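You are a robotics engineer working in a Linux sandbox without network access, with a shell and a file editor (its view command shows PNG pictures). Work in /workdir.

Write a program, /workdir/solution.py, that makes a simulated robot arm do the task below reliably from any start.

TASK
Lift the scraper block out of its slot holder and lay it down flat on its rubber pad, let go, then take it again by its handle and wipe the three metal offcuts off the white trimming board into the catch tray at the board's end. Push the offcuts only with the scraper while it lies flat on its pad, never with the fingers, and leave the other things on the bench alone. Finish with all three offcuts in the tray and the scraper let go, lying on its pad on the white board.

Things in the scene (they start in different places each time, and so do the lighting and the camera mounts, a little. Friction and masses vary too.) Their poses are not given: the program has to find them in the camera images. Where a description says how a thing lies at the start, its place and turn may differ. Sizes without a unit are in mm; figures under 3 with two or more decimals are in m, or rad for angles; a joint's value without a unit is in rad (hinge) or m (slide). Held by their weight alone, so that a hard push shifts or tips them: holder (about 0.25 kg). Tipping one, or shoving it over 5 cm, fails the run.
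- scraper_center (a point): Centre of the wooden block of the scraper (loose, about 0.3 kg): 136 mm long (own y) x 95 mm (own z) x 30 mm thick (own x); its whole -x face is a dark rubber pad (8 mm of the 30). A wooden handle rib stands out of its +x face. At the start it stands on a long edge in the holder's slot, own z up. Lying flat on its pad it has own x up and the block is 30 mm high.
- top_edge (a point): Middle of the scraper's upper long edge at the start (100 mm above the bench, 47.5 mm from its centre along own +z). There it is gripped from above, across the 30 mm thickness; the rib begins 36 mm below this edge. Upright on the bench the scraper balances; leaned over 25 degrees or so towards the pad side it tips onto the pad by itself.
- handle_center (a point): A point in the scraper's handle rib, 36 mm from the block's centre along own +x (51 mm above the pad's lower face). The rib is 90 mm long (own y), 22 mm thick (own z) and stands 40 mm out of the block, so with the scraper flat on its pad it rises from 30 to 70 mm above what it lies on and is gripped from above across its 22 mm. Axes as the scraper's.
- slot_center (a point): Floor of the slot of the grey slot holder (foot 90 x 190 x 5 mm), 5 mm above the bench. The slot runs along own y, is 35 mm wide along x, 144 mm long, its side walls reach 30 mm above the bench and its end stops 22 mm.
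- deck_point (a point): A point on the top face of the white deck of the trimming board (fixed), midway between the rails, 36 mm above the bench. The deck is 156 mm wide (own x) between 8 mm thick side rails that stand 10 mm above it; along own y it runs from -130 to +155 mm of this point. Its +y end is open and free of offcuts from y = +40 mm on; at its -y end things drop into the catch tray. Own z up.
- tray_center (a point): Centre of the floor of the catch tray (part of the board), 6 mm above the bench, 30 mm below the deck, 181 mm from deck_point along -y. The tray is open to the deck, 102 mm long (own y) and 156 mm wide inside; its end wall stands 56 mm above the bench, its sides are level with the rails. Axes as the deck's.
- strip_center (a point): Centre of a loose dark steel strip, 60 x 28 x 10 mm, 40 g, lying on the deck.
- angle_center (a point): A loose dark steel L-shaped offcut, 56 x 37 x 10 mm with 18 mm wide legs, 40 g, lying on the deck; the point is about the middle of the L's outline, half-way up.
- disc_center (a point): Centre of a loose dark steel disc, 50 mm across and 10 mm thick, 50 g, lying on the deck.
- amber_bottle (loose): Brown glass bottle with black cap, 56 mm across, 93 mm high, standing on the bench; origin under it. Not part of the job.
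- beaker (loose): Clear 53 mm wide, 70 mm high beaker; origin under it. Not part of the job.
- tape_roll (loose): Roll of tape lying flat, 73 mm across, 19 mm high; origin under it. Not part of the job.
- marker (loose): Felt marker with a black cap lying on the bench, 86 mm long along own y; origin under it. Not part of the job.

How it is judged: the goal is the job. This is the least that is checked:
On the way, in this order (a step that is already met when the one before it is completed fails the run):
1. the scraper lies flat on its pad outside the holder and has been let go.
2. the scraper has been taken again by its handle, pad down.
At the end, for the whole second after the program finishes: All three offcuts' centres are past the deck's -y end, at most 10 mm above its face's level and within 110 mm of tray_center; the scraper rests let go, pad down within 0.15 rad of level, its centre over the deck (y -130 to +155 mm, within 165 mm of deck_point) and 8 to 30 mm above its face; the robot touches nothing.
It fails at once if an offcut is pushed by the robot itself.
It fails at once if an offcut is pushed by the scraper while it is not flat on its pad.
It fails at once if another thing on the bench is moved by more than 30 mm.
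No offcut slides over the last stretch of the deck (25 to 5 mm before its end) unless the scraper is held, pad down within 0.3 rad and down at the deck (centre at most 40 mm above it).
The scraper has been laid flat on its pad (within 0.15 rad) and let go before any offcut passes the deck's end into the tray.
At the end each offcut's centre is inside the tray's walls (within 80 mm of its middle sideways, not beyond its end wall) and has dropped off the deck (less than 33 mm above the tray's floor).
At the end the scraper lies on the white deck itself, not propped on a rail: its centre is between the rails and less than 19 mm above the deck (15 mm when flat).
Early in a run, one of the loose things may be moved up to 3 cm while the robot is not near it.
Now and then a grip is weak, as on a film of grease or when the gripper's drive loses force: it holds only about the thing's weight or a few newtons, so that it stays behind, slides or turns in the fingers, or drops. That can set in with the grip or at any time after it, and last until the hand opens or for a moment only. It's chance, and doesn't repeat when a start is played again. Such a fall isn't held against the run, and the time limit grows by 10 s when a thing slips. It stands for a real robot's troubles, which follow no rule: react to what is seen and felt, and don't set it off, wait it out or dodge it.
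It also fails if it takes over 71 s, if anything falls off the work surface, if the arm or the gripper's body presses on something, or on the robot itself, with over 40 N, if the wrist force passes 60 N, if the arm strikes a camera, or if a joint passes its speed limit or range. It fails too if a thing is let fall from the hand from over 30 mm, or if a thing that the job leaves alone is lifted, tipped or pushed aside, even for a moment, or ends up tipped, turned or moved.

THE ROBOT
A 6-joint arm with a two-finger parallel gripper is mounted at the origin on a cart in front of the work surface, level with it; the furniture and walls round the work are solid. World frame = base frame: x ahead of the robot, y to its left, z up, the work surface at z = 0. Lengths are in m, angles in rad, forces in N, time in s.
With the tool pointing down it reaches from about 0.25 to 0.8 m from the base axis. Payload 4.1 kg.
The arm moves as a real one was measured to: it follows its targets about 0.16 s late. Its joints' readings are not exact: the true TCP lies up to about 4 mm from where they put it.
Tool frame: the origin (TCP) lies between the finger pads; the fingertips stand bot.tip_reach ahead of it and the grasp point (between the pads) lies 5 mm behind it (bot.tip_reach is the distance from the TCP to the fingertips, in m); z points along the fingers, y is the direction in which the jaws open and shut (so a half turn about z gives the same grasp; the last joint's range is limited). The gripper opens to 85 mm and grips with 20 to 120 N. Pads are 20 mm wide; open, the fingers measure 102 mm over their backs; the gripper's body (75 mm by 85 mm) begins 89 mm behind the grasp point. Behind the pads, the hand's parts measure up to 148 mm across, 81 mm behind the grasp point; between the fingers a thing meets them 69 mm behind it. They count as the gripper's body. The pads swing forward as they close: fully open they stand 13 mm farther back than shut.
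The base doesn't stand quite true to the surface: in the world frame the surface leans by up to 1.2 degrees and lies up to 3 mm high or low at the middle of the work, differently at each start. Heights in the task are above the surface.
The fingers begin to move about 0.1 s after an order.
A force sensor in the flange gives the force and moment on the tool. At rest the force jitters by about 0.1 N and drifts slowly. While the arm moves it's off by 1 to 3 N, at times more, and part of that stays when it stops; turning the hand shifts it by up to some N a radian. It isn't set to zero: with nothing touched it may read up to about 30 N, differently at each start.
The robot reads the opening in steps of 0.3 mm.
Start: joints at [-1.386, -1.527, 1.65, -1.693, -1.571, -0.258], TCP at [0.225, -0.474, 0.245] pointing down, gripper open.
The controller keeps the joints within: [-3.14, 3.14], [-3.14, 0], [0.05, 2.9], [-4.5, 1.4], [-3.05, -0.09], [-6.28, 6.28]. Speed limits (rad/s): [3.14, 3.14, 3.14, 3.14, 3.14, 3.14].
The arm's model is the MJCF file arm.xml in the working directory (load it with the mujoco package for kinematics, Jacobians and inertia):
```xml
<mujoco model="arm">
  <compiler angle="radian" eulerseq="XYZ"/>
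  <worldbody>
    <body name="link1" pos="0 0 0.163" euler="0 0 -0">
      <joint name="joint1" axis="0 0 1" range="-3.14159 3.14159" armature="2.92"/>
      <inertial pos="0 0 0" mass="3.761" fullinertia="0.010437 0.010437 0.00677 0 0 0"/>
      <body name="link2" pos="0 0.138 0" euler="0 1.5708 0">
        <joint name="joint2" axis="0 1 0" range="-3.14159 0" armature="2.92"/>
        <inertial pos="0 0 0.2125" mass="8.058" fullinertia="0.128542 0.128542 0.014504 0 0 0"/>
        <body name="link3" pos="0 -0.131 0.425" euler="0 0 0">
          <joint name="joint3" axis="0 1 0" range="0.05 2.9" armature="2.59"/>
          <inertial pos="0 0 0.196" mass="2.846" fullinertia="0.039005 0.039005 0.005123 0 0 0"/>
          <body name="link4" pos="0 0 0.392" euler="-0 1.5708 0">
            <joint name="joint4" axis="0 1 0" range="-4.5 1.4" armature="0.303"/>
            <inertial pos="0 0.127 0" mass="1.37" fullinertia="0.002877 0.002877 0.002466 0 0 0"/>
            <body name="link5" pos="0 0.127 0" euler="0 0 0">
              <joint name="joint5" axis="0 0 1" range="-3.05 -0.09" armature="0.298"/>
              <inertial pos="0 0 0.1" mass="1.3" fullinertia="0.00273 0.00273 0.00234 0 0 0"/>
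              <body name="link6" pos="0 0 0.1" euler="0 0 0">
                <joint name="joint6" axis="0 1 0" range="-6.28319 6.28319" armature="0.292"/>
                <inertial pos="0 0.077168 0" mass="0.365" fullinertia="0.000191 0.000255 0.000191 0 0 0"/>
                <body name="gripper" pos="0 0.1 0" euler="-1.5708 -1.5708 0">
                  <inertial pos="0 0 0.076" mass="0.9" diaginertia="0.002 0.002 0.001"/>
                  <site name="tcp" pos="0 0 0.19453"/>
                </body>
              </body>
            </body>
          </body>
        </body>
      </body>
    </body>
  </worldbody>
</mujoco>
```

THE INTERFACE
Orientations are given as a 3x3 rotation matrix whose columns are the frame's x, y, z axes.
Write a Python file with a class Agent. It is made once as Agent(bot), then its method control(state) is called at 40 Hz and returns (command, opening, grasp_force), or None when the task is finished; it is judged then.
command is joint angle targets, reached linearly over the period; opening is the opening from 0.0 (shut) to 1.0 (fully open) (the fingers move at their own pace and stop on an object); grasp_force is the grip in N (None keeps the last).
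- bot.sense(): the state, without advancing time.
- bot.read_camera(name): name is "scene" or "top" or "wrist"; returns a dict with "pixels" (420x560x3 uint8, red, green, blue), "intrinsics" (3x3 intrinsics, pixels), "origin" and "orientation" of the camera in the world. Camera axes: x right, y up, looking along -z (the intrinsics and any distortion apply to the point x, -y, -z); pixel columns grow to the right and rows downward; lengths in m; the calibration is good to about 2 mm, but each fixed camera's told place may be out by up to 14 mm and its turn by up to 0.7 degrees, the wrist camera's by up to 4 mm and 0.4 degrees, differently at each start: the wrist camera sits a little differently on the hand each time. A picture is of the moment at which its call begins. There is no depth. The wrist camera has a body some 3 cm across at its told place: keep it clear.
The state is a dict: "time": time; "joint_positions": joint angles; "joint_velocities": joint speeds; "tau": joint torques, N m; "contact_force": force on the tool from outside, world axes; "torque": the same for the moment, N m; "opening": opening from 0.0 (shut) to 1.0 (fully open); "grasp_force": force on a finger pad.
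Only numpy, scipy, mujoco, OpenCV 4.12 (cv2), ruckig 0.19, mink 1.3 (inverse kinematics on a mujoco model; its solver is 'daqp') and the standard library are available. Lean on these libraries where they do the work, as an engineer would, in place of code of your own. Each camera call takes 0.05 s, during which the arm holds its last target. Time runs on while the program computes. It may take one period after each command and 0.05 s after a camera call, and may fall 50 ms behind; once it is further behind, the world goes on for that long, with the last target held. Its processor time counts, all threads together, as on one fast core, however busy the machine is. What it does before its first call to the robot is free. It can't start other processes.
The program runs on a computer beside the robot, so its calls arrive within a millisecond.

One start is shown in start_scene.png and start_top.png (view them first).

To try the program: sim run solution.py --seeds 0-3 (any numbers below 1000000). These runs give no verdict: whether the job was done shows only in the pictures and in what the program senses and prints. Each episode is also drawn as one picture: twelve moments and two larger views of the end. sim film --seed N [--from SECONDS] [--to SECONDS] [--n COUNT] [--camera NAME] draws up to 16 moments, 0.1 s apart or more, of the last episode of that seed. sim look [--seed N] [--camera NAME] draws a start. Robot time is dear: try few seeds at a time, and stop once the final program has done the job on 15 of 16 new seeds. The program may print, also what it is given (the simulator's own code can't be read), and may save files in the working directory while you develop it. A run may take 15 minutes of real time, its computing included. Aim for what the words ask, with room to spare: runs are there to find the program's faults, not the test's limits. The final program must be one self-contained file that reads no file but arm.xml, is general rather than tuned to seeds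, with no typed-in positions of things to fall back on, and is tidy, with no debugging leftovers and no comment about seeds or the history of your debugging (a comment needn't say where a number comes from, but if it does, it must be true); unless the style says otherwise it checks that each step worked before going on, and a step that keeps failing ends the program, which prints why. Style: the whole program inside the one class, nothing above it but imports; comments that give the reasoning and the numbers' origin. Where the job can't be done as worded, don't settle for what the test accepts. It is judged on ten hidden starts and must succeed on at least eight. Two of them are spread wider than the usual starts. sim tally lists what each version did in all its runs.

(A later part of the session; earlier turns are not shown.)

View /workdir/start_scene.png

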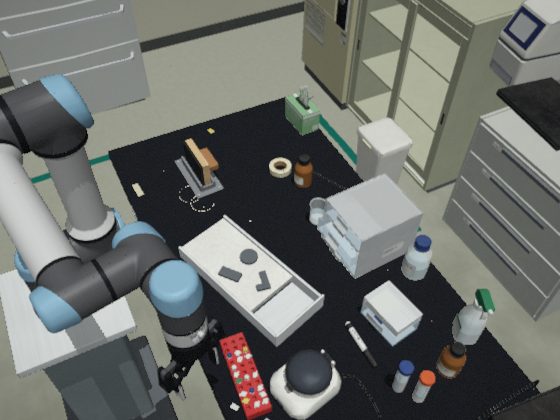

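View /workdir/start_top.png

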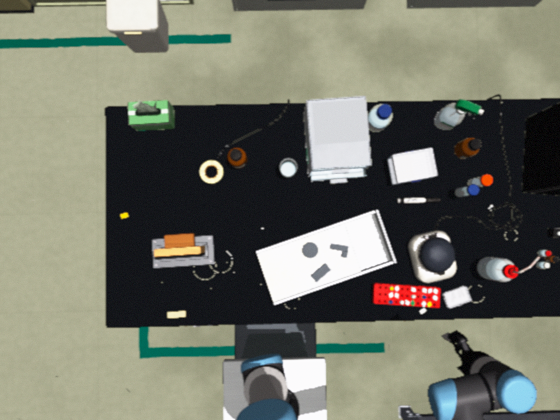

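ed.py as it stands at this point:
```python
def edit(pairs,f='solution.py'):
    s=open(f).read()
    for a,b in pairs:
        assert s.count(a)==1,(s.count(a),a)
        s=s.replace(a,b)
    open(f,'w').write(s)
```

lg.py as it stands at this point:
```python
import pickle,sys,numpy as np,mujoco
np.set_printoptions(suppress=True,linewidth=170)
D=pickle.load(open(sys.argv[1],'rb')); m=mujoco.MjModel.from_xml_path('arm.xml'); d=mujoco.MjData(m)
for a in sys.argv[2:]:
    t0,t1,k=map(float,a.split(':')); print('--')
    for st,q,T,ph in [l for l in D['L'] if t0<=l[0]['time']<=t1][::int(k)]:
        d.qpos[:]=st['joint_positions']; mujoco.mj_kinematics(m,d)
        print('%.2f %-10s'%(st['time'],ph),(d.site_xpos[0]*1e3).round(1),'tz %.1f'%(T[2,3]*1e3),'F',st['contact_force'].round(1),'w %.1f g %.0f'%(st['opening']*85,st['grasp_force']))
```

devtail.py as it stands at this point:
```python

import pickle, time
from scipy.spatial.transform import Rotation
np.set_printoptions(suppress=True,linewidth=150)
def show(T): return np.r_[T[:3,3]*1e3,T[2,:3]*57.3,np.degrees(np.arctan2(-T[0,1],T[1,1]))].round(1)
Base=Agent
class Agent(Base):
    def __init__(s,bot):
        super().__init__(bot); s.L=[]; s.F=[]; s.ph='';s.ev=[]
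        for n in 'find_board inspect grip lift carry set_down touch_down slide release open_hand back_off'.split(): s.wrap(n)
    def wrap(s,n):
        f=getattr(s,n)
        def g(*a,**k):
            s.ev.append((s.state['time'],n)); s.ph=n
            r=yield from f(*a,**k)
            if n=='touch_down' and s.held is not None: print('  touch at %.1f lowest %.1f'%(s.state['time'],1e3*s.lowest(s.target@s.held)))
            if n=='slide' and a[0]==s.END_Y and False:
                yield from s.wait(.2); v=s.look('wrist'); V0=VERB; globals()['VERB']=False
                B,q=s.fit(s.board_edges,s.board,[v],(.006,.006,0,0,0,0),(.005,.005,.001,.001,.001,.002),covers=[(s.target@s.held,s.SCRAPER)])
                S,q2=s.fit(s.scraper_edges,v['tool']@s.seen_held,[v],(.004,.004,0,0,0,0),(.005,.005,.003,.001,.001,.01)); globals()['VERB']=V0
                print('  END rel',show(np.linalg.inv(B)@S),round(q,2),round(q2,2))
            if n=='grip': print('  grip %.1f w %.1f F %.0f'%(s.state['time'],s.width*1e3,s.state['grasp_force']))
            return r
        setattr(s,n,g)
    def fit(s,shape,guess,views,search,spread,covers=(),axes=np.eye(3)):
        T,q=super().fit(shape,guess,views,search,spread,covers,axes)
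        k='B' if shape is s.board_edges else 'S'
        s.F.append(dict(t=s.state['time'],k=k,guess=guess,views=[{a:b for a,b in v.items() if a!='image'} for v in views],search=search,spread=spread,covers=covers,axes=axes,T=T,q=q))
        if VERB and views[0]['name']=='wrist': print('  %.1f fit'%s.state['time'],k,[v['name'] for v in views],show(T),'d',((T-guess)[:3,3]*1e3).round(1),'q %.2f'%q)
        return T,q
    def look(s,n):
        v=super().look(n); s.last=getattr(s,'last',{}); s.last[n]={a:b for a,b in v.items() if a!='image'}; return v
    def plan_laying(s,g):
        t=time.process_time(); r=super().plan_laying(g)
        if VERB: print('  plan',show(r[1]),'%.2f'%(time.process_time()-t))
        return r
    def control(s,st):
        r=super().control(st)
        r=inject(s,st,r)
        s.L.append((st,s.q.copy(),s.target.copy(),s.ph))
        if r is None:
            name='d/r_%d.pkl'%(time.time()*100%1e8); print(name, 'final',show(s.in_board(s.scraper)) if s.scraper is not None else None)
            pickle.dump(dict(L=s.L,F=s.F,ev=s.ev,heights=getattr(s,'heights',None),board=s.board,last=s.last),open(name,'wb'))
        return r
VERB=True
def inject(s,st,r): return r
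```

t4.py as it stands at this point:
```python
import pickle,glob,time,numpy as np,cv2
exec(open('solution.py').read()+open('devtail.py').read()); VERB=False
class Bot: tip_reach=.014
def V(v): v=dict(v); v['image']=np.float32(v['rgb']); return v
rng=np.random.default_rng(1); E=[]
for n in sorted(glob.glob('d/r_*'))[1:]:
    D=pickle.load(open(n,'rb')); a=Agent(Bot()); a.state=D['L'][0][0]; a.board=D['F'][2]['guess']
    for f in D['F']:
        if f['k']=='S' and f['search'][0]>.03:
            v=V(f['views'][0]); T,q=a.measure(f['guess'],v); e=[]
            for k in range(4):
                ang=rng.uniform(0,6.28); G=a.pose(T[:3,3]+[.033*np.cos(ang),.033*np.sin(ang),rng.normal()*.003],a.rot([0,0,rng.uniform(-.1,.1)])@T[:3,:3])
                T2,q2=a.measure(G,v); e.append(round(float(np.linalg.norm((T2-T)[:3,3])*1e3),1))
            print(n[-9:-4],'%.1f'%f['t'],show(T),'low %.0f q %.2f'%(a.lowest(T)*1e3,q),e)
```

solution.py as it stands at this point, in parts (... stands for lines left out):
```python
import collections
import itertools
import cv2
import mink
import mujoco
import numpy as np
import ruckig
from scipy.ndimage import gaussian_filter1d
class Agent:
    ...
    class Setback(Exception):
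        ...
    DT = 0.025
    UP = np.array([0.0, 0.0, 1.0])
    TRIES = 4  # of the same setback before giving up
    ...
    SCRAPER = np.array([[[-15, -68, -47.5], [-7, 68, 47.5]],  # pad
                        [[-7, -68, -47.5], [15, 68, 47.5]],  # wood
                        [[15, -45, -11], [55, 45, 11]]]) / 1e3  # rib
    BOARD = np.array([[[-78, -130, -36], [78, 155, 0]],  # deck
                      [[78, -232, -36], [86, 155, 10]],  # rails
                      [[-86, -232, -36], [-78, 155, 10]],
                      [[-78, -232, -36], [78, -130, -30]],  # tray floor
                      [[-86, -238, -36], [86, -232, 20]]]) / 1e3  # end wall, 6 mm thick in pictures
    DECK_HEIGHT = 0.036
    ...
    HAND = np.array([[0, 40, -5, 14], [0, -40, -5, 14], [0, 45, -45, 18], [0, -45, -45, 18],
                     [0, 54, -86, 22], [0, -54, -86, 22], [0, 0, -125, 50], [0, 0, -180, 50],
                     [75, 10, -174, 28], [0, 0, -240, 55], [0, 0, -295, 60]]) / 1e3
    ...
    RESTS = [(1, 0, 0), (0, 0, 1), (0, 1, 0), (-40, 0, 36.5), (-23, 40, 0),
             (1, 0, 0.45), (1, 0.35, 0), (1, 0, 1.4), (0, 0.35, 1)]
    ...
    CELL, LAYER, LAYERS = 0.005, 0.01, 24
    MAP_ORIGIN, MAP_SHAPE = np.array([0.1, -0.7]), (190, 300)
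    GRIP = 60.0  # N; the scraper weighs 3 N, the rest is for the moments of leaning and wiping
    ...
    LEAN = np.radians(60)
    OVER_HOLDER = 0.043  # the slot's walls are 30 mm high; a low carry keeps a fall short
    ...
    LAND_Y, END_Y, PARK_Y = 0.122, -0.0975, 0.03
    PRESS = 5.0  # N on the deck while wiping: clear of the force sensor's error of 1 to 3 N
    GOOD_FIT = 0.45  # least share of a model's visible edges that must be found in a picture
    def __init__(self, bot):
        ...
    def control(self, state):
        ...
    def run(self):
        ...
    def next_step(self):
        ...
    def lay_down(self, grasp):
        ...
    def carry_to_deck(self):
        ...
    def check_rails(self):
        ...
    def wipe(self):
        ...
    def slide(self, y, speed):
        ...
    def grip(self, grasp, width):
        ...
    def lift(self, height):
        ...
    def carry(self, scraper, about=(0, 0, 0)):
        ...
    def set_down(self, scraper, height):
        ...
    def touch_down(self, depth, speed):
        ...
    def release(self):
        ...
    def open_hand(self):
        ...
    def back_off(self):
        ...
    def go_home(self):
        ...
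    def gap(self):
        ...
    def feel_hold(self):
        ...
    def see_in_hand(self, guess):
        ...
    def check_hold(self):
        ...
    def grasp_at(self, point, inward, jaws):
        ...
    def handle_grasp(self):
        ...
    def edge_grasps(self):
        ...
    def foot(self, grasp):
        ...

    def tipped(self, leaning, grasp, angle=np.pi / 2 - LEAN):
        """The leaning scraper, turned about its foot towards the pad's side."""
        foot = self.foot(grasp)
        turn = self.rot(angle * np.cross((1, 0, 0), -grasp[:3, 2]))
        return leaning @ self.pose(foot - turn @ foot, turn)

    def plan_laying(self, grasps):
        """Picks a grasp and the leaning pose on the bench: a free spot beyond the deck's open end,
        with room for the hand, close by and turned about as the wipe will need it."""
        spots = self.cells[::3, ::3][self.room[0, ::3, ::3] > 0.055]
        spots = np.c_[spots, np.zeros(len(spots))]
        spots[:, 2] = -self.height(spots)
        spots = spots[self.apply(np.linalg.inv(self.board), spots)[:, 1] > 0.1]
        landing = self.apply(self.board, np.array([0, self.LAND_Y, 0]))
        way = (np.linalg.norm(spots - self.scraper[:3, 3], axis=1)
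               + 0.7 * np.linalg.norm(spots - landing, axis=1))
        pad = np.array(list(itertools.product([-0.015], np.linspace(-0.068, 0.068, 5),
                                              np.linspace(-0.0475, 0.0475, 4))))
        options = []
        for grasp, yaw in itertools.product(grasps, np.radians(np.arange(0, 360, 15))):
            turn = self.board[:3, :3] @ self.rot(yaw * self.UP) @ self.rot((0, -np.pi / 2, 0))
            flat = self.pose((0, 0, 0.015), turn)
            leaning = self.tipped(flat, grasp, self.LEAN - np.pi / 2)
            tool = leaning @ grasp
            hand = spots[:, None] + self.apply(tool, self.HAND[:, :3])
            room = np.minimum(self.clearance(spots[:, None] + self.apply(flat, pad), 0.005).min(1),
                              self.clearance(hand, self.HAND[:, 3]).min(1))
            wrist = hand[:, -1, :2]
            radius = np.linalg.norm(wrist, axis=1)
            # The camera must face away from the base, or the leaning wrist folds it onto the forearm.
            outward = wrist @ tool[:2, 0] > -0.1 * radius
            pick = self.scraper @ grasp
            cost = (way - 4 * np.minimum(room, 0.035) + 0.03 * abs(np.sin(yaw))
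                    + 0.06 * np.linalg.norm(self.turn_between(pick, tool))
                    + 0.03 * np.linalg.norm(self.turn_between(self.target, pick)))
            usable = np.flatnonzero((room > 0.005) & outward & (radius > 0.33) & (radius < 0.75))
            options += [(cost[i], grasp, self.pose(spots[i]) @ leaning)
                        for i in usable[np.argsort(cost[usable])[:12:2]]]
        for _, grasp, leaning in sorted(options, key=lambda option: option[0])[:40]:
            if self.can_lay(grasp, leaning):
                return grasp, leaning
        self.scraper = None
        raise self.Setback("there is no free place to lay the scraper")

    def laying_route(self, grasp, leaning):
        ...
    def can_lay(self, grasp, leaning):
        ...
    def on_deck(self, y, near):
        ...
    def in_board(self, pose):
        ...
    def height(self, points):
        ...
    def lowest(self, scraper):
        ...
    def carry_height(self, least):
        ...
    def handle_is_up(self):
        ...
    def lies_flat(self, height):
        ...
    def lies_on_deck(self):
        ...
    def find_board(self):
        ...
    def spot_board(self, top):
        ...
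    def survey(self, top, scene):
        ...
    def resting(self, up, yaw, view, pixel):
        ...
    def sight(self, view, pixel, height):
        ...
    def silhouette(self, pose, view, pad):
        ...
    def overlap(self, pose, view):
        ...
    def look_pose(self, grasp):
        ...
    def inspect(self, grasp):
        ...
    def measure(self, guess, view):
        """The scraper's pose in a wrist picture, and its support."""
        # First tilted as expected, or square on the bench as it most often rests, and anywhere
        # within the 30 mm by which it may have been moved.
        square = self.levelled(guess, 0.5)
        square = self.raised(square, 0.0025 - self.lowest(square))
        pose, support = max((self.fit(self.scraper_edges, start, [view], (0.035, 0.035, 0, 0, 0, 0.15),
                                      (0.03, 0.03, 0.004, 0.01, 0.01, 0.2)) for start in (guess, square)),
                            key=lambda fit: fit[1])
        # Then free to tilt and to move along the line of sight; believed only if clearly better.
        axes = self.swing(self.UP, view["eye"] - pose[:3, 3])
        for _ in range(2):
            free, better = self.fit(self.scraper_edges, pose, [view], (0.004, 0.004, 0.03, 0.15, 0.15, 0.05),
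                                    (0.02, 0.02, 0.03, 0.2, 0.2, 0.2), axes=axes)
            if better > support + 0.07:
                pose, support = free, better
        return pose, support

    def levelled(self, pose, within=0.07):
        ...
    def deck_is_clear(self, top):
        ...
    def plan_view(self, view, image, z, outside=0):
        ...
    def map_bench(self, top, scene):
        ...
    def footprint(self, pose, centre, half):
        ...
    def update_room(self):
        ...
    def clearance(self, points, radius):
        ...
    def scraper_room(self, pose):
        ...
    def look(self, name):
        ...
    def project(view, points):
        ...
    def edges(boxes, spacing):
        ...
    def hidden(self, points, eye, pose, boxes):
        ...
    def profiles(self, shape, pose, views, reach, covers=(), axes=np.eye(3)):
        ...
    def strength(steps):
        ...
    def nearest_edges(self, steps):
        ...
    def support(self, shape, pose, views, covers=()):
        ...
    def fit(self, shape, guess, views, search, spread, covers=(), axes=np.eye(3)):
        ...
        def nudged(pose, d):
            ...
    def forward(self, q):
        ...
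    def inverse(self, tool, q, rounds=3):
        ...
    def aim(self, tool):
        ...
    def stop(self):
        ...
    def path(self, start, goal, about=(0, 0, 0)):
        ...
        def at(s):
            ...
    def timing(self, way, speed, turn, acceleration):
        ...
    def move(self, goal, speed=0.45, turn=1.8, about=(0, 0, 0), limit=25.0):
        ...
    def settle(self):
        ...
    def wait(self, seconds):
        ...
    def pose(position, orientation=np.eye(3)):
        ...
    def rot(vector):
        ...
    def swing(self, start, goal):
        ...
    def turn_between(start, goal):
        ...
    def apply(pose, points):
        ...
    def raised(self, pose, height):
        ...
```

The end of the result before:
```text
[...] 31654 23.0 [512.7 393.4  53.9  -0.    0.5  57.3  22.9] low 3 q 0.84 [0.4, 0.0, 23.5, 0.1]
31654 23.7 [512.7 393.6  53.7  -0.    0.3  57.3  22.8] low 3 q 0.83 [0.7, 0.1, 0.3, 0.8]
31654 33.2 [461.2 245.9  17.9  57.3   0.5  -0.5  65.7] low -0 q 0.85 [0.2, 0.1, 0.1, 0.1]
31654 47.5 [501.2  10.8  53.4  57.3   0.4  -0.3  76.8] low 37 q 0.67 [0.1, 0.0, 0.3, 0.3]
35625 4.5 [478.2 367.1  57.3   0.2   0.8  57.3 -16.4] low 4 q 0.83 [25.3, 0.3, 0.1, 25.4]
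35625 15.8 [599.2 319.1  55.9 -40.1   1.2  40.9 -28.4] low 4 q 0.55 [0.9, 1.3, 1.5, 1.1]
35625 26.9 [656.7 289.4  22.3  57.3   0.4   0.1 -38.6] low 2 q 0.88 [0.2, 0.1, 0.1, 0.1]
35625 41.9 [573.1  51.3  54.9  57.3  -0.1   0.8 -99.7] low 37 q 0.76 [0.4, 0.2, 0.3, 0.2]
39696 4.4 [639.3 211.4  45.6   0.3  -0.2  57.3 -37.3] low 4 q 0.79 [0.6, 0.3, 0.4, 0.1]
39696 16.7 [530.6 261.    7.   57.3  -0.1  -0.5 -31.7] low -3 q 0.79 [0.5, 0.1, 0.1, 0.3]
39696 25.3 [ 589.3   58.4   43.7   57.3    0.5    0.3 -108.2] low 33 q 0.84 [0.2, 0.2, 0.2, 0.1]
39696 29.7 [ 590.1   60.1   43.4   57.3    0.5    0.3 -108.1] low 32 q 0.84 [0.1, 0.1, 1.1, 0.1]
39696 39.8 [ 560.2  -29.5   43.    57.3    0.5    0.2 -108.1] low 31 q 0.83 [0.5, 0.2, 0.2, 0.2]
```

```bash
cd /workdir; python - <<'E'
from ed import edit
edit([
('''        # Then free to tilt''','''        # The rib's ends are easily taken for the block's, 23 mm further out: try lengthwise again.
        shifted = self.fit(self.scraper_edges, pose, [view], (0, 0.035, 0, 0, 0, 0),
                           (0.003, 0.03, 0.003, 0.01, 0.01, 0.01), axes=pose[:3, :3])
        pose, support = max((pose, support), shifted, key=lambda fit: fit[1])
        # Then free to tilt'''),
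])
edit([("if VERB and views[0]['name']=='wrist': print","if False: print"),
("    def plan_laying","""    def measure(s,g,v):
        T,q=super().measure(g,v)
        if VERB: print('  %.1f see'%s.state['time'],show(T),'d',((T-g)[:3,3]*1e3).round(0),'low %.0f q %.2f'%(1e3*s.lowest(T),q))
        return T,q
    def plan_laying""")],'devtail.py')
E
OPENBLAS_NUM_THREADS=1 python t4.py | awk -F'low' '{print $2}' | tr '\n' ';'; cat solution.py devtail.py > dev.py; sim run dev.py --seeds 12-17
```

```text
 3 q 0.79 [0.4, 0.1, 0.4, 0.3]; -2 q 0.90 [0.1, 0.1, 0.1, 0.1]; 33 q 0.74 [3.8, 3.9, 3.9, 3.9]; 6 q 0.86 [0.9, 0.6, 0.5, 0.5]; 4 q 0.87 [0.0, 0.3, 0.0, 0.0]; 3 q 0.90 [0.1, 0.1, 0.1, 0.1]; 36 q 0.81 [0.2, 0.1, 0.0, 0.0]; 2 q 0.73 [0.0, 0.2, 0.2, 0.4]; -2 q 0.87 [0.1, 0.1, 0.1, 0.1]; 35 q 0.81 [0.1, 0.1, 0.1, 0.0]; 6 q 0.85 [0.3, 0.1, 0.9, 1.5]; 2 q 0.86 [0.0, 0.0, 0.0, 0.0]; 2 q 0.87 [0.0, 0.0, 0.0, 0.0]; 31 q 0.82 [0.1, 0.1, 0.1, 0.1]; 5 q 0.84 [0.1, 0.0, 0.2, 0.1]; -1 q 0.90 [0.1, 0.1, 0.1, 0.1]; 35 q 0.84 [0.2, 0.1, 0.1, 0.2]; 4 q 0.84 [0.1, 0.5, 0.3, 0.3]; 4 q 0.87 [0.4, 0.0, 0.0, 0.0]; -4 q 0.78 [0.1, 0.1, 0.1, 0.1]; 35 q 0.83 [0.1, 69.0, 0.4, 0.2]; 37 q 0.80 [0.1, 0.1, 0.1, 0.1]; -1 q 0.76 [0.3, 0.3, 0.6, 1.8]; -3 q 0.89 [0.1, 0.1, 0.1, 0.1]; 23 q 0.76 [0.1, 0.1, 0.2, 0.1]; 34 q 0.82 [0.0, 0.0, 0.0, 0.0]; 3 q 0.83 [0.0, 0.0, 0.0, 0.0]; 3 q 0.83 [0.4, 0.0, 0.3, 0.2]; 4 q 0.80 [0.5, 0.0, 0.1, 0.2]; 3 q 0.84 [0.5, 0.3, 0.1, 0.1]; 4 q 0.83 [0.5, 0.8, 0.1, 0.4]; -0 q 0.85 [0.0, 0.0, 0.1, 0.1]; 34 q 0.70 [0.2, 0.3, 3.4, 3.4]; 4 q 0.83 [0.4, 0.3, 0.0, 0.5]; 4 q 0.59 [1.1, 1.1, 1.4, 1.0]; 1 q 0.88 [0.1, 0.1, 0.1, 0.1]; 36 q 0.77 [0.1, 0.0, 0.0, 0.0]; 4 q 0.80 [0.4, 0.1, 0.3, 0.2]; -4 q 0.81 [0.2, 0.2, 0.2, 0.2]; 32 q 0.86 [0.1, 0.1, 0.1, 0.1]; 31 q 0.86 [0.1, 0.1, 0.1, 0.1]; 30 q 0.85 [0.2, 0.1, 0.1, 0.1];seed 12: ran (47.7 s, 1.1 s of it while the program computed)
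  peaks (forces smoothed over 0.04 s; joint_speed as a share of its limit): {'wrist_N': 25.6, 'joint_speed': 0.7}
  printed:
      plan [452.4 293.3  38.8  49.6   0.2  28.7 -57.2] 0.03
      4.9 see [532.7 404.4  50.9  -0.8  -0.4  57.3  30.9] d [-9.  0. -1.] low 0 q 0.82
      plan [452.4 278.3  38.8  49.6   0.2  28.7 -57.2] 0.01
      grip 6.9 w 26.4 F 60
    11.2 s: the hand ran into something
      14.7 see [461.1 306.4  53.5  54.7  -3.7  16.8 -60.6] d [ 9. 27. -1.] low 18 q 0.43
    14.7 s: the scraper is not where it was expected
      20.8 see [437.3 301.6  12.1  57.3  -0.4   0.9 118. ] d [-5. -2. -7.] low -6 q 0.87
      grip 22.8 w 19.0 F 61
      touch at 27.5 lowest 34.4
      29.2 see [525.5 170.4  50.5  57.3  -0.7   0.5  77.5] d [-0. -1. -1.] low 32 q 0.85
      grip 31.1 w 19.0 F 61
    31.3 s: the grip weakened during the wipe
      33.6 see [525.3 169.1  50.4  57.3  -0.7   0.5  77.3] d [-0. -1. -0.] low 32 q 0.85
      grip 35.6 w 19.0 F 61
      43.8 see [505.6  79.5  51.1  57.3  -0.7   0.5  77.7] d [-0. -2. -0.] low 34 q 0.83
    Done: the deck is clear and the scraper lies on it.
    d/r_21455658.pkl final [-0.1 28.3 14.  57.3 -0.   0.  89.9]
seed 13: ran (33.32 s, 0.6 s of it while the program computed)
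  peaks (forces smoothed over 0.04 s; joint_speed as a share of its limit): {'wrist_N': 13.08, 'joint_speed': 0.68}
  printed:
      plan [387.3 265.5  40.2  49.7  -0.1  28.5 156.3] 0.02
      4.3 see [538.1 323.2  53.3   0.    0.2  57.3  25.4] d [ 1.  2. -1.] low 2 q 0.79
      plan [387.3 265.5  40.2  49.7  -0.1  28.5 156.3] 0.02
      grip 6.3 w 26.8 F 61
      touch at 12.4 lowest 0.3
      15.3 see [404.7 258.3  19.2  57.3   0.4  -0.6 157.4] d [ 5. -2.  1.] low -0 q 0.83
      grip 17.2 w 19.3 F 60
      touch at 22.2 lowest 35.6
      30.2 see [474.6  12.1  54.5  57.3   0.2  -0.2  81.2] d [ 0. -2.  1.] low 36 q 0.64
    Done: the deck is clear and the scraper lies on it.
    d/r_21454939.pkl final [ 0.4 27.7 15.2 57.3  0.  -0.  90. ]
seed 14: ran (32.85 s, 0.72 s of it while the program computed)
  peaks (forces smoothed over 0.04 s; joint_speed as a share of its limit): {'wrist_N': 17.01, 'joint_speed': 0.69}
  printed:
      plan [388.3 153.5  34.8  49.6  -0.5  28.7  75.2] 0.03
      4.3 see [541.3 198.7  48.4   0.3  -0.5  57.3  26.3] d [ 5.  4. -2.] low 1 q 0.63
      plan [388.3 153.5  34.8  49.6  -0.5  28.7  75.2] 0.02
      grip 6.3 w 26.8 F 60
      touch at 12.0 lowest -2.7
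      15.0 see [384.4 137.8   9.3  57.3  -0.1  -0.1  75.5] d [-1. -2. -4.] low -4 q 0.76
      grip 17.0 w 19.3 F 59
      touch at 21.8 lowest 33.8
      29.8 see [539.3 -71.6  51.   57.3   0.2   0.4 105.2] d [ 1. -0.  2.] low 35 q 0.71
    Done: the deck is clear and the scraper lies on it.
    d/r_21454533.pkl final [ 0.9 29.5 15.  57.3  0.   0.  89.9]
seed 15: ran (40.23 s, 0.68 s of it while the program computed)
  peaks (forces smoothed over 0.04 s; joint_speed as a share of its limit): {'wrist_N': 16.49, 'joint_speed': 0.67}
  printed:
      plan [434.  228.2  36.4  49.8  -0.3  28.4  72.8] 0.03
      4.3 see [565.3 289.1  53.7   0.6   0.2  57.3  19.6] d [-1. -2.  2.] low 5 q 0.81
      plan [434.  228.2  36.4  49.8  -0.3  28.4  72.8] 0.02
      grip 6.2 w 26.8 F 61
    8.0 s: the scraper slid in the fingers
      touch at 8.8 lowest 9.2
      plan [434.  228.2  36.4  49.8  -0.3  28.4  72.8] 0.03
      11.1 see [569.7 290.7  53.3   0.7   0.3  57.3  19.5] d [ 4.  2. -6.] low 5 q 0.80
      plan [434.  228.2  36.4  49.8  -0.3  28.4  72.8] 0.02
      grip 13.1 w 26.8 F 61
      touch at 18.6 lowest 3.4
      21.6 see [430.7 215.7  15.8  57.3   0.3  -1.1  74.1] d [1. 1. 1.] low -0 q 0.87
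      grip 23.6 w 19.3 F 60
      touch at 28.7 lowest 28.6
      36.7 see [506.   -7.2  50.4  57.3   0.1  -1.1  72.6] d [ 3.  1. 11.] low 35 q 0.83
    Done: the deck is clear and the scraper lies on it.
    d/r_21455977.pkl final [ 2.5 31.8 15.  57.3  0.  -0.  90. ]
seed 16: ran (32.6 s, 0.68 s of it while the program computed)
  peaks (forces smoothed over 0.04 s; joint_speed as a share of its limit): {'wrist_N': 16.16, 'joint_speed': 0.69}
  printed:
      plan [386.3 139.   39.8  49.4  -0.   29.   84.8] 0.04
      4.2 see [515.3 208.1  51.1  -0.4  -0.2  57.3  32.6] d [-3. -2. -1.] low 1 q 0.67
      plan [386.3 139.   39.8  49.4  -0.   29.   84.8] 0.02
      grip 6.2 w 26.8 F 60
      touch at 11.8 lowest -1.8
      14.7 see [384.8 122.2  16.3  57.3   0.4   0.5  85.3] d [-0. -3. -2.] low -2 q 0.83
      grip 16.7 w 19.3 F 59
      touch at 21.5 lowest 34.4
      29.5 see [559.2 -34.9  57.4  57.3   0.4   0.4  84.7] d [1. 0. 3.] low 37 q 0.77
    Done: the deck is clear and the scraper lies on it.
    d/r_21458022.pkl final [ 1.  30.5 16.5 57.3  0.  -0.  90. ]
seed 17: ran (33.7 s, 0.8 s of it while the program computed)
  peaks (forces smoothed over 0.04 s; joint_speed as a share of its limit): {'wrist_N': 7.6, 'joint_speed': 0.69}
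  printed:
      plan [608.7  78.9  38.4  49.7   0.1  28.5  -4.5] 0.03
      4.2 see [499.5 236.   56.5   0.1   0.7  57.3 -20.3] d [-4. -6.  4.] low 7 q 0.83
      plan [608.7  78.9  38.4  49.7   0.1  28.5  -4.5] 0.02
      grip 6.2 w 26.8 F 60
      touch at 11.6 lowest 2.2
      15.1 see [594.6  80.1  18.2  57.3  -0.2  -0.3  -3.6] d [-0.  0.  2.] low 1 q 0.88
      grip 17.1 w 19.3 F 61
      touch at 22.1 lowest 37.1
      30.1 see [ 555.4 -129.1   52.7   57.3   -0.5   -0.4   85.1] d [ 0. -1.  2.] low 36 q 0.77
    Done: the deck is clear and the scraper lies on it.
    d/r_21457995.pkl final [ 0.4 28.9 15.4 57.3 -0.  -0.  89.6]
seed 12 drawn, picture: /workdir/pics/film_20_12.png
seed 13 drawn, picture: /workdir/pics/film_20_13.png
seed 14 drawn, picture: /workdir/pics/film_20_14.png
seed 15 drawn, picture: /workdir/pics/film_20_15.png
seed 16 drawn, picture: /workdir/pics/film_20_16.png
seed 17 drawn, picture: /workdir/pics/film_20_17.png
6 run
```

```bash
cd /workdir; python lg.py d/r_21455658.pkl 7:13:4; python lg.py d/r_21455977.pkl 23.6:34:10; sim film --seed 12 --from 9.5 --to 13 --n 12
```

```text
--
7.01 lift       [532.9 404.5  88.9] tz 89.3 F [ 5.5 10.1  2.6] w 26.4 g 60
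7.11 lift       [532.7 404.4  89. ] tz 93.3 F [ 5.5 10.2 -3.9] w 26.4 g 60
7.21 lift       [532.3 404.2  90.6] tz 100.9 F [ 4.2  9.8 -4.9] w 26.4 g 60
7.31 lift       [532.3 404.2  95.8] tz 110.9 F [ 4.   9.3 -5.5] w 26.4 g 60
7.41 lift       [532.4 404.2 103.8] tz 120.5 F [ 5.8  9.3 -4.8] w 26.4 g 60
7.51 lift       [532.5 404.3 113.2] tz 127.1 F [ 5.8  9.6 -4.6] w 26.4 g 60
7.61 lift       [532.6 404.3 121.4] tz 130.2 F [ 5.1  9.8 -3.7] w 26.4 g 60
7.71 lift       [532.6 404.3 126.8] tz 130.6 F [ 4.9  9.8 -4.2] w 26.4 g 60
7.81 lift       [532.5 404.3 129.3] tz 130.6 F [ 4.8 10.4 -4.9] w 26.4 g 60
7.96 carry      [532.5 404.3 130.1] tz 130.6 F [ 4.6  9.7 -5.3] w 26.4 g 60
8.06 carry      [532.4 404.2 130.2] tz 130.8 F [ 5.   9.5 -4.9] w 26.4 g 60
8.16 carry      [532.  403.9 130.3] tz 131.4 F [ 5.2 10.4 -5.6] w 26.4 g 60
8.26 carry      [530.  402.6 130.6] tz 131.9 F [ 6.4  9.9 -4.9] w 26.4 g 60
8.36 carry      [525.6 400.  130.9] tz 131.4 F [ 6.  10.4 -4.9] w 26.4 g 60
8.46 carry      [519.1 396.  130.7] tz 130.0 F [ 5.7 10.8 -4.6] w 26.4 g 60
8.56 carry      [511.5 391.5 129.6] tz 128.5 F [ 3.3 10.  -4.2] w 26.4 g 60
8.66 carry      [504.6 387.5 128.2] tz 127.7 F [ 3.5  8.9 -4.9] w 26.4 g 60
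8.76 carry      [499.9 384.7 127.3] tz 127.6 F [ 5.   9.8 -5.2] w 26.4 g 60
8.86 carry      [497.7 383.5 127.1] tz 127.6 F [ 3.6 10.4 -4.6] w 26.4 g 60
8.96 carry      [497.  383.  127.2] tz 127.3 F [ 4.7  9.9 -4.7] w 26.4 g 60
9.06 carry      [495.8 381.3 127.1] tz 126.5 F [ 6.1 11.2 -3.5] w 26.4 g 60
9.16 carry      [492.6 377.4 126.5] tz 125.3 F [ 6.3  9.3 -5.3] w 26.4 g 60
9.26 carry      [487.1 371.3 125.4] tz 123.9 F [ 5.3  9.9 -4.9] w 26.4 g 60
9.36 carry      [480.2 364.1 123.9] tz 122.4 F [ 4.4  9.5 -5.5] w 26.4 g 60
9.46 carry      [473.  357.  122.3] tz 120.8 F [ 5.   9.7 -3.4] w 26.4 g 60
9.56 carry      [466.  350.3 120.6] tz 119.0 F [ 6.2  9.7 -4. ] w 26.4 g 60
9.66 carry      [459.5 344.2 118.9] tz 117.2 F [ 5.7  9.9 -4. ] w 26.4 g 60
9.76 carry      [453.4 338.6 116.9] tz 115.2 F [ 5.6  8.4 -4.5] w 26.4 g 60
9.86 carry      [448.  333.6 114.9] tz 113.1 F [ 4.   8.8 -3.1] w 26.4 g 60
9.96 carry      [443.4 329.  112.7] tz 110.9 F [ 5.2  9.7 -3.8] w 26.4 g 60
10.06 carry      [439.5 324.8 110.5] tz 108.6 F [ 5.3  7.7 -3.7] w 26.4 g 60
10.16 carry      [436.6 320.9 108.1] tz 106.2 F [ 4.2  9.6 -3.9] w 26.4 g 60
10.26 carry      [434.7 317.3 105.8] tz 103.8 F [ 4.3  9.3 -4.1] w 26.4 g 60
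10.36 carry      [433.9 313.8 103.4] tz 101.9 F [ 3.8  9.3 -3.6] w 26.4 g 60
10.46 carry      [434.  310.6 101.5] tz 100.8 F [ 4.3 10.  -4.1] w 26.4 g 60
10.56 carry      [434.5 308.  100.5] tz 100.5 F [ 4.7  9.1 -3.3] w 26.4 g 60
10.71 carry      [434.7 306.1 100.2] tz 100.4 F [ 3.4  8.6 -3.4] w 26.4 g 60
10.81 carry      [434.7 305.7 100.1] tz 97.2 F [ 3.9  8.5 -3.4] w 26.4 g 60
10.91 carry      [434.7 305.6  98.7] tz 87.7 F [ 3.2  8.5 -3.3] w 26.4 g 60
11.01 carry      [434.7 305.6  93. ] tz 76.3 F [ 4.6  8.9 -2.8] w 26.4 g 60
11.11 carry      [434.7 305.6  83.7] tz 69.0 F [ 4.5  8.6 -4.1] w 26.4 g 60
11.21 carry      [434.8 305.8  75. ] tz 67.5 F [-3.8 21.8  8.2] w 26.4 g 62
11.31 back_off   [434.9 306.8  71.6] tz 73.8 F [-6.9 27.  10.4] w 26.4 g 62
11.41 back_off   [434.4 306.8  72.3] tz 73.8 F [-2.5 17.7 -0. ] w 26.4 g 61
11.51 back_off   [434.6 306.6  73.3] tz 73.8 F [-0.4 15.7  0.2] w 26.4 g 61
11.61 back_off   [434.7 306.6  73.7] tz 73.8 F [ 0.  16.5  0.8] w 26.4 g 61
11.71 back_off   [434.7 306.6  73.8] tz 73.8 F [ 0.3 16.6  0.7] w 26.4 g 61
11.81 back_off   [434.7 306.6  73.8] tz 73.8 F [ 0.4 16.6  1.2] w 26.4 g 61
11.91 release    [434.7 306.6  73.8] tz 73.8 F [ 0.3 16.6  1. ] w 26.4 g 61
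12.01 open_hand  [434.7 306.6  73.8] tz 73.8 F [ 0.1 16.6  1.1] w 26.4 g 61
12.11 open_hand  [434.7 306.6  73.8] tz 73.8 F [ 2.9 11.7 -2. ] w 29.0 g 20
12.21 open_hand  [434.8 306.2  73.7] tz 73.8 F [ 4.   8.5 -0.8] w 43.5 g 0
12.31 open_hand  [434.8 306.2  73.7] tz 73.8 F [ 4.4  8.8 -1.9] w 58.4 g 1
12.41 open_hand  [434.8 306.1  73.7] tz 73.8 F [ 4.2  8.3 -2. ] w 73.5 g 1
12.51 open_hand  [434.8 306.1  73.6] tz 73.9 F [ 4.2  8.7 -2.1] w 84.8 g 0
12.61 open_hand  [434.8 306.1  73.7] tz 76.1 F [ 4.2  8.6 -2. ] w 85.1 g 0
12.71 open_hand  [434.4 306.6  74.7] tz 83.2 F [ 3.8  9.  -3.1] w 85.1 g 0
12.81 open_hand  [433.1 308.6  78.8] tz 94.6 F [ 3.8  8.7 -2.8] w 85.1 g 0
12.91 open_hand  [430.6 312.6  87.1] tz 106.5 F [ 4.6  9.6 -1.8] w 85.1 g 0
--
23.60 lift       [430.7 215.4  53.3] tz 52.9 F [-7.9 -6.3 14.9] w 19.3 g 60
23.90 lift       [430.2 215.5  53.9] tz 61.2 F [-3.2 -1.2 -1.3] w 19.3 g 59
24.15 lift       [430.1 215.6  68.8] tz 88.2 F [-2.4 -1.7 -0.8] w 19.3 g 59
24.40 lift       [430.4 215.6  95.3] tz 107.8 F [-3.7 -1.5  0.3] w 19.3 g 59
24.65 lift       [430.3 215.6 108.1] tz 109.6 F [-2.6 -1.3 -1. ] w 19.3 g 59
24.95 carry      [430.3 215.4 109.3] tz 109.6 F [-2.5 -1.3 -1.1] w 19.3 g 59
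25.20 carry      [439.9 202.4 109.3] tz 109.6 F [-3.   0.3  0.1] w 19.3 g 59
25.45 carry      [470.8 160.7 109.4] tz 109.7 F [-2.9  0.3  0.8] w 19.3 g 59
25.70 carry      [506.2 112.1 109.4] tz 109.7 F [-3.7 -3.  -1.6] w 19.3 g 59
25.95 carry      [525.7  84.7 109.4] tz 109.7 F [-2.1 -1.7 -0.9] w 19.3 g 59
26.20 carry      [528.1  81.3 109.4] tz 109.7 F [-2.9 -1.  -0.8] w 19.3 g 59
26.50 carry      [528.7  80.2 109. ] tz 107.7 F [-3.2 -1.3 -0.3] w 19.3 g 59
26.75 carry      [530.8  75.8 107.3] tz 107.5 F [-2.4 -1.4 -0.5] w 19.3 g 59
27.00 touch_down [531.   75.4 107.2] tz 107.2 F [-2.4 -1.  -0.2] w 19.3 g 59
27.25 touch_down [531.   75.4 105.9] tz 104.2 F [-2.8 -1.   0. ] w 19.3 g 59
27.50 touch_down [531.   75.4 103. ] tz 101.2 F [-2.9 -0.9 -0.4] w 19.3 g 59
27.75 touch_down [531.   75.4 100. ] tz 98.2 F [-3.1 -0.7 -0.1] w 19.3 g 59
28.00 touch_down [531.   75.4  97. ] tz 95.2 F [-2.9 -1.3  0.2] w 19.3 g 59
28.25 touch_down [531.   75.4  94. ] tz 92.2 F [-3.  -1.1 -0.6] w 19.3 g 59
28.50 touch_down [531.   75.4  91. ] tz 89.2 F [-2.8 -1.6 -0.1] w 19.3 g 59
28.80 slide      [531.2  75.4  90.1] tz 90.1 F [-2.4 -1.5  2.7] w 19.3 g 59
29.10 slide      [531.3  75.3  90.1] tz 90.0 F [-6.1 -0.5  6.4] w 19.3 g 59
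29.35 slide      [530.6  72.6  90. ] tz 89.9 F [-3.1  0.3  2.8] w 19.3 g 59
29.60 slide      [526.8  60.1  89.8] tz 89.6 F [-3.   0.1  2.8] w 19.3 g 59
29.85 slide      [522.4  45.9  89.5] tz 89.3 F [-2.4 -0.   2.8] w 19.3 g 59
30.10 slide      [518.   31.6  89.3] tz 89.1 F [-1.4  1.1  3.1] w 19.3 g 59
30.35 slide      [513.5  17.3  89. ] tz 88.8 F [-2.3  0.6  3.4] w 19.3 g 59
30.60 slide      [509.1   3.   88.8] tz 88.6 F [-2.7 -0.3  3.5] w 19.3 g 59
30.85 slide      [504.6 -11.4  88.5] tz 88.3 F [-2.8  0.6  3.2] w 19.3 g 59
31.10 slide      [500.4 -25.   88.3] tz 88.2 F [-2.   1.2  3.4] w 19.3 g 59
31.40 slide      [499.  -29.6  88.2] tz 88.0 F [-2.3  1.1  3.9] w 19.3 g 59
31.65 slide      [496.3 -37.8  88. ] tz 87.8 F [-2.   0.7  3.5] w 19.3 g 59
31.90 slide      [491.8 -51.6  87.8] tz 87.6 F [-1.8 -0.2  3.3] w 19.3 g 59
32.15 slide      [487.1 -65.9  87.6] tz 87.4 F [-1.6  1.4  3.9] w 19.3 g 59
32.40 slide      [482.3 -80.2  87.2] tz 87.1 F [-2.1 -0.1  0.9] w 19.3 g 59
32.65 slide      [477.6 -94.4  86.8] tz 86.6 F [-3.  -0.5  1.2] w 19.3 g 59
32.90 slide      [ 473.  -108.7   86.3] tz 86.2 F [-2.7 -0.6  0.1] w 19.3 g 59
33.15 slide      [ 468.3 -122.9   85.8] tz 85.7 F [-3.6  0.2  1.3] w 19.3 g 59
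33.40 slide      [ 465.5 -131.7   85.4] tz 85.3 F [-2.6  0.5  1.7] w 19.3 g 59
33.65 slide      [ 466.5 -129.    85.3] tz 85.2 F [-4.2 -4.3  3.2] w 19.3 g 59
33.90 slide      [ 472.6 -110.1   85.4] tz 85.2 F [-3.6 -4.1  4. ] w 19.3 g 59
picture: /workdir/pics/part_1_12.png
```

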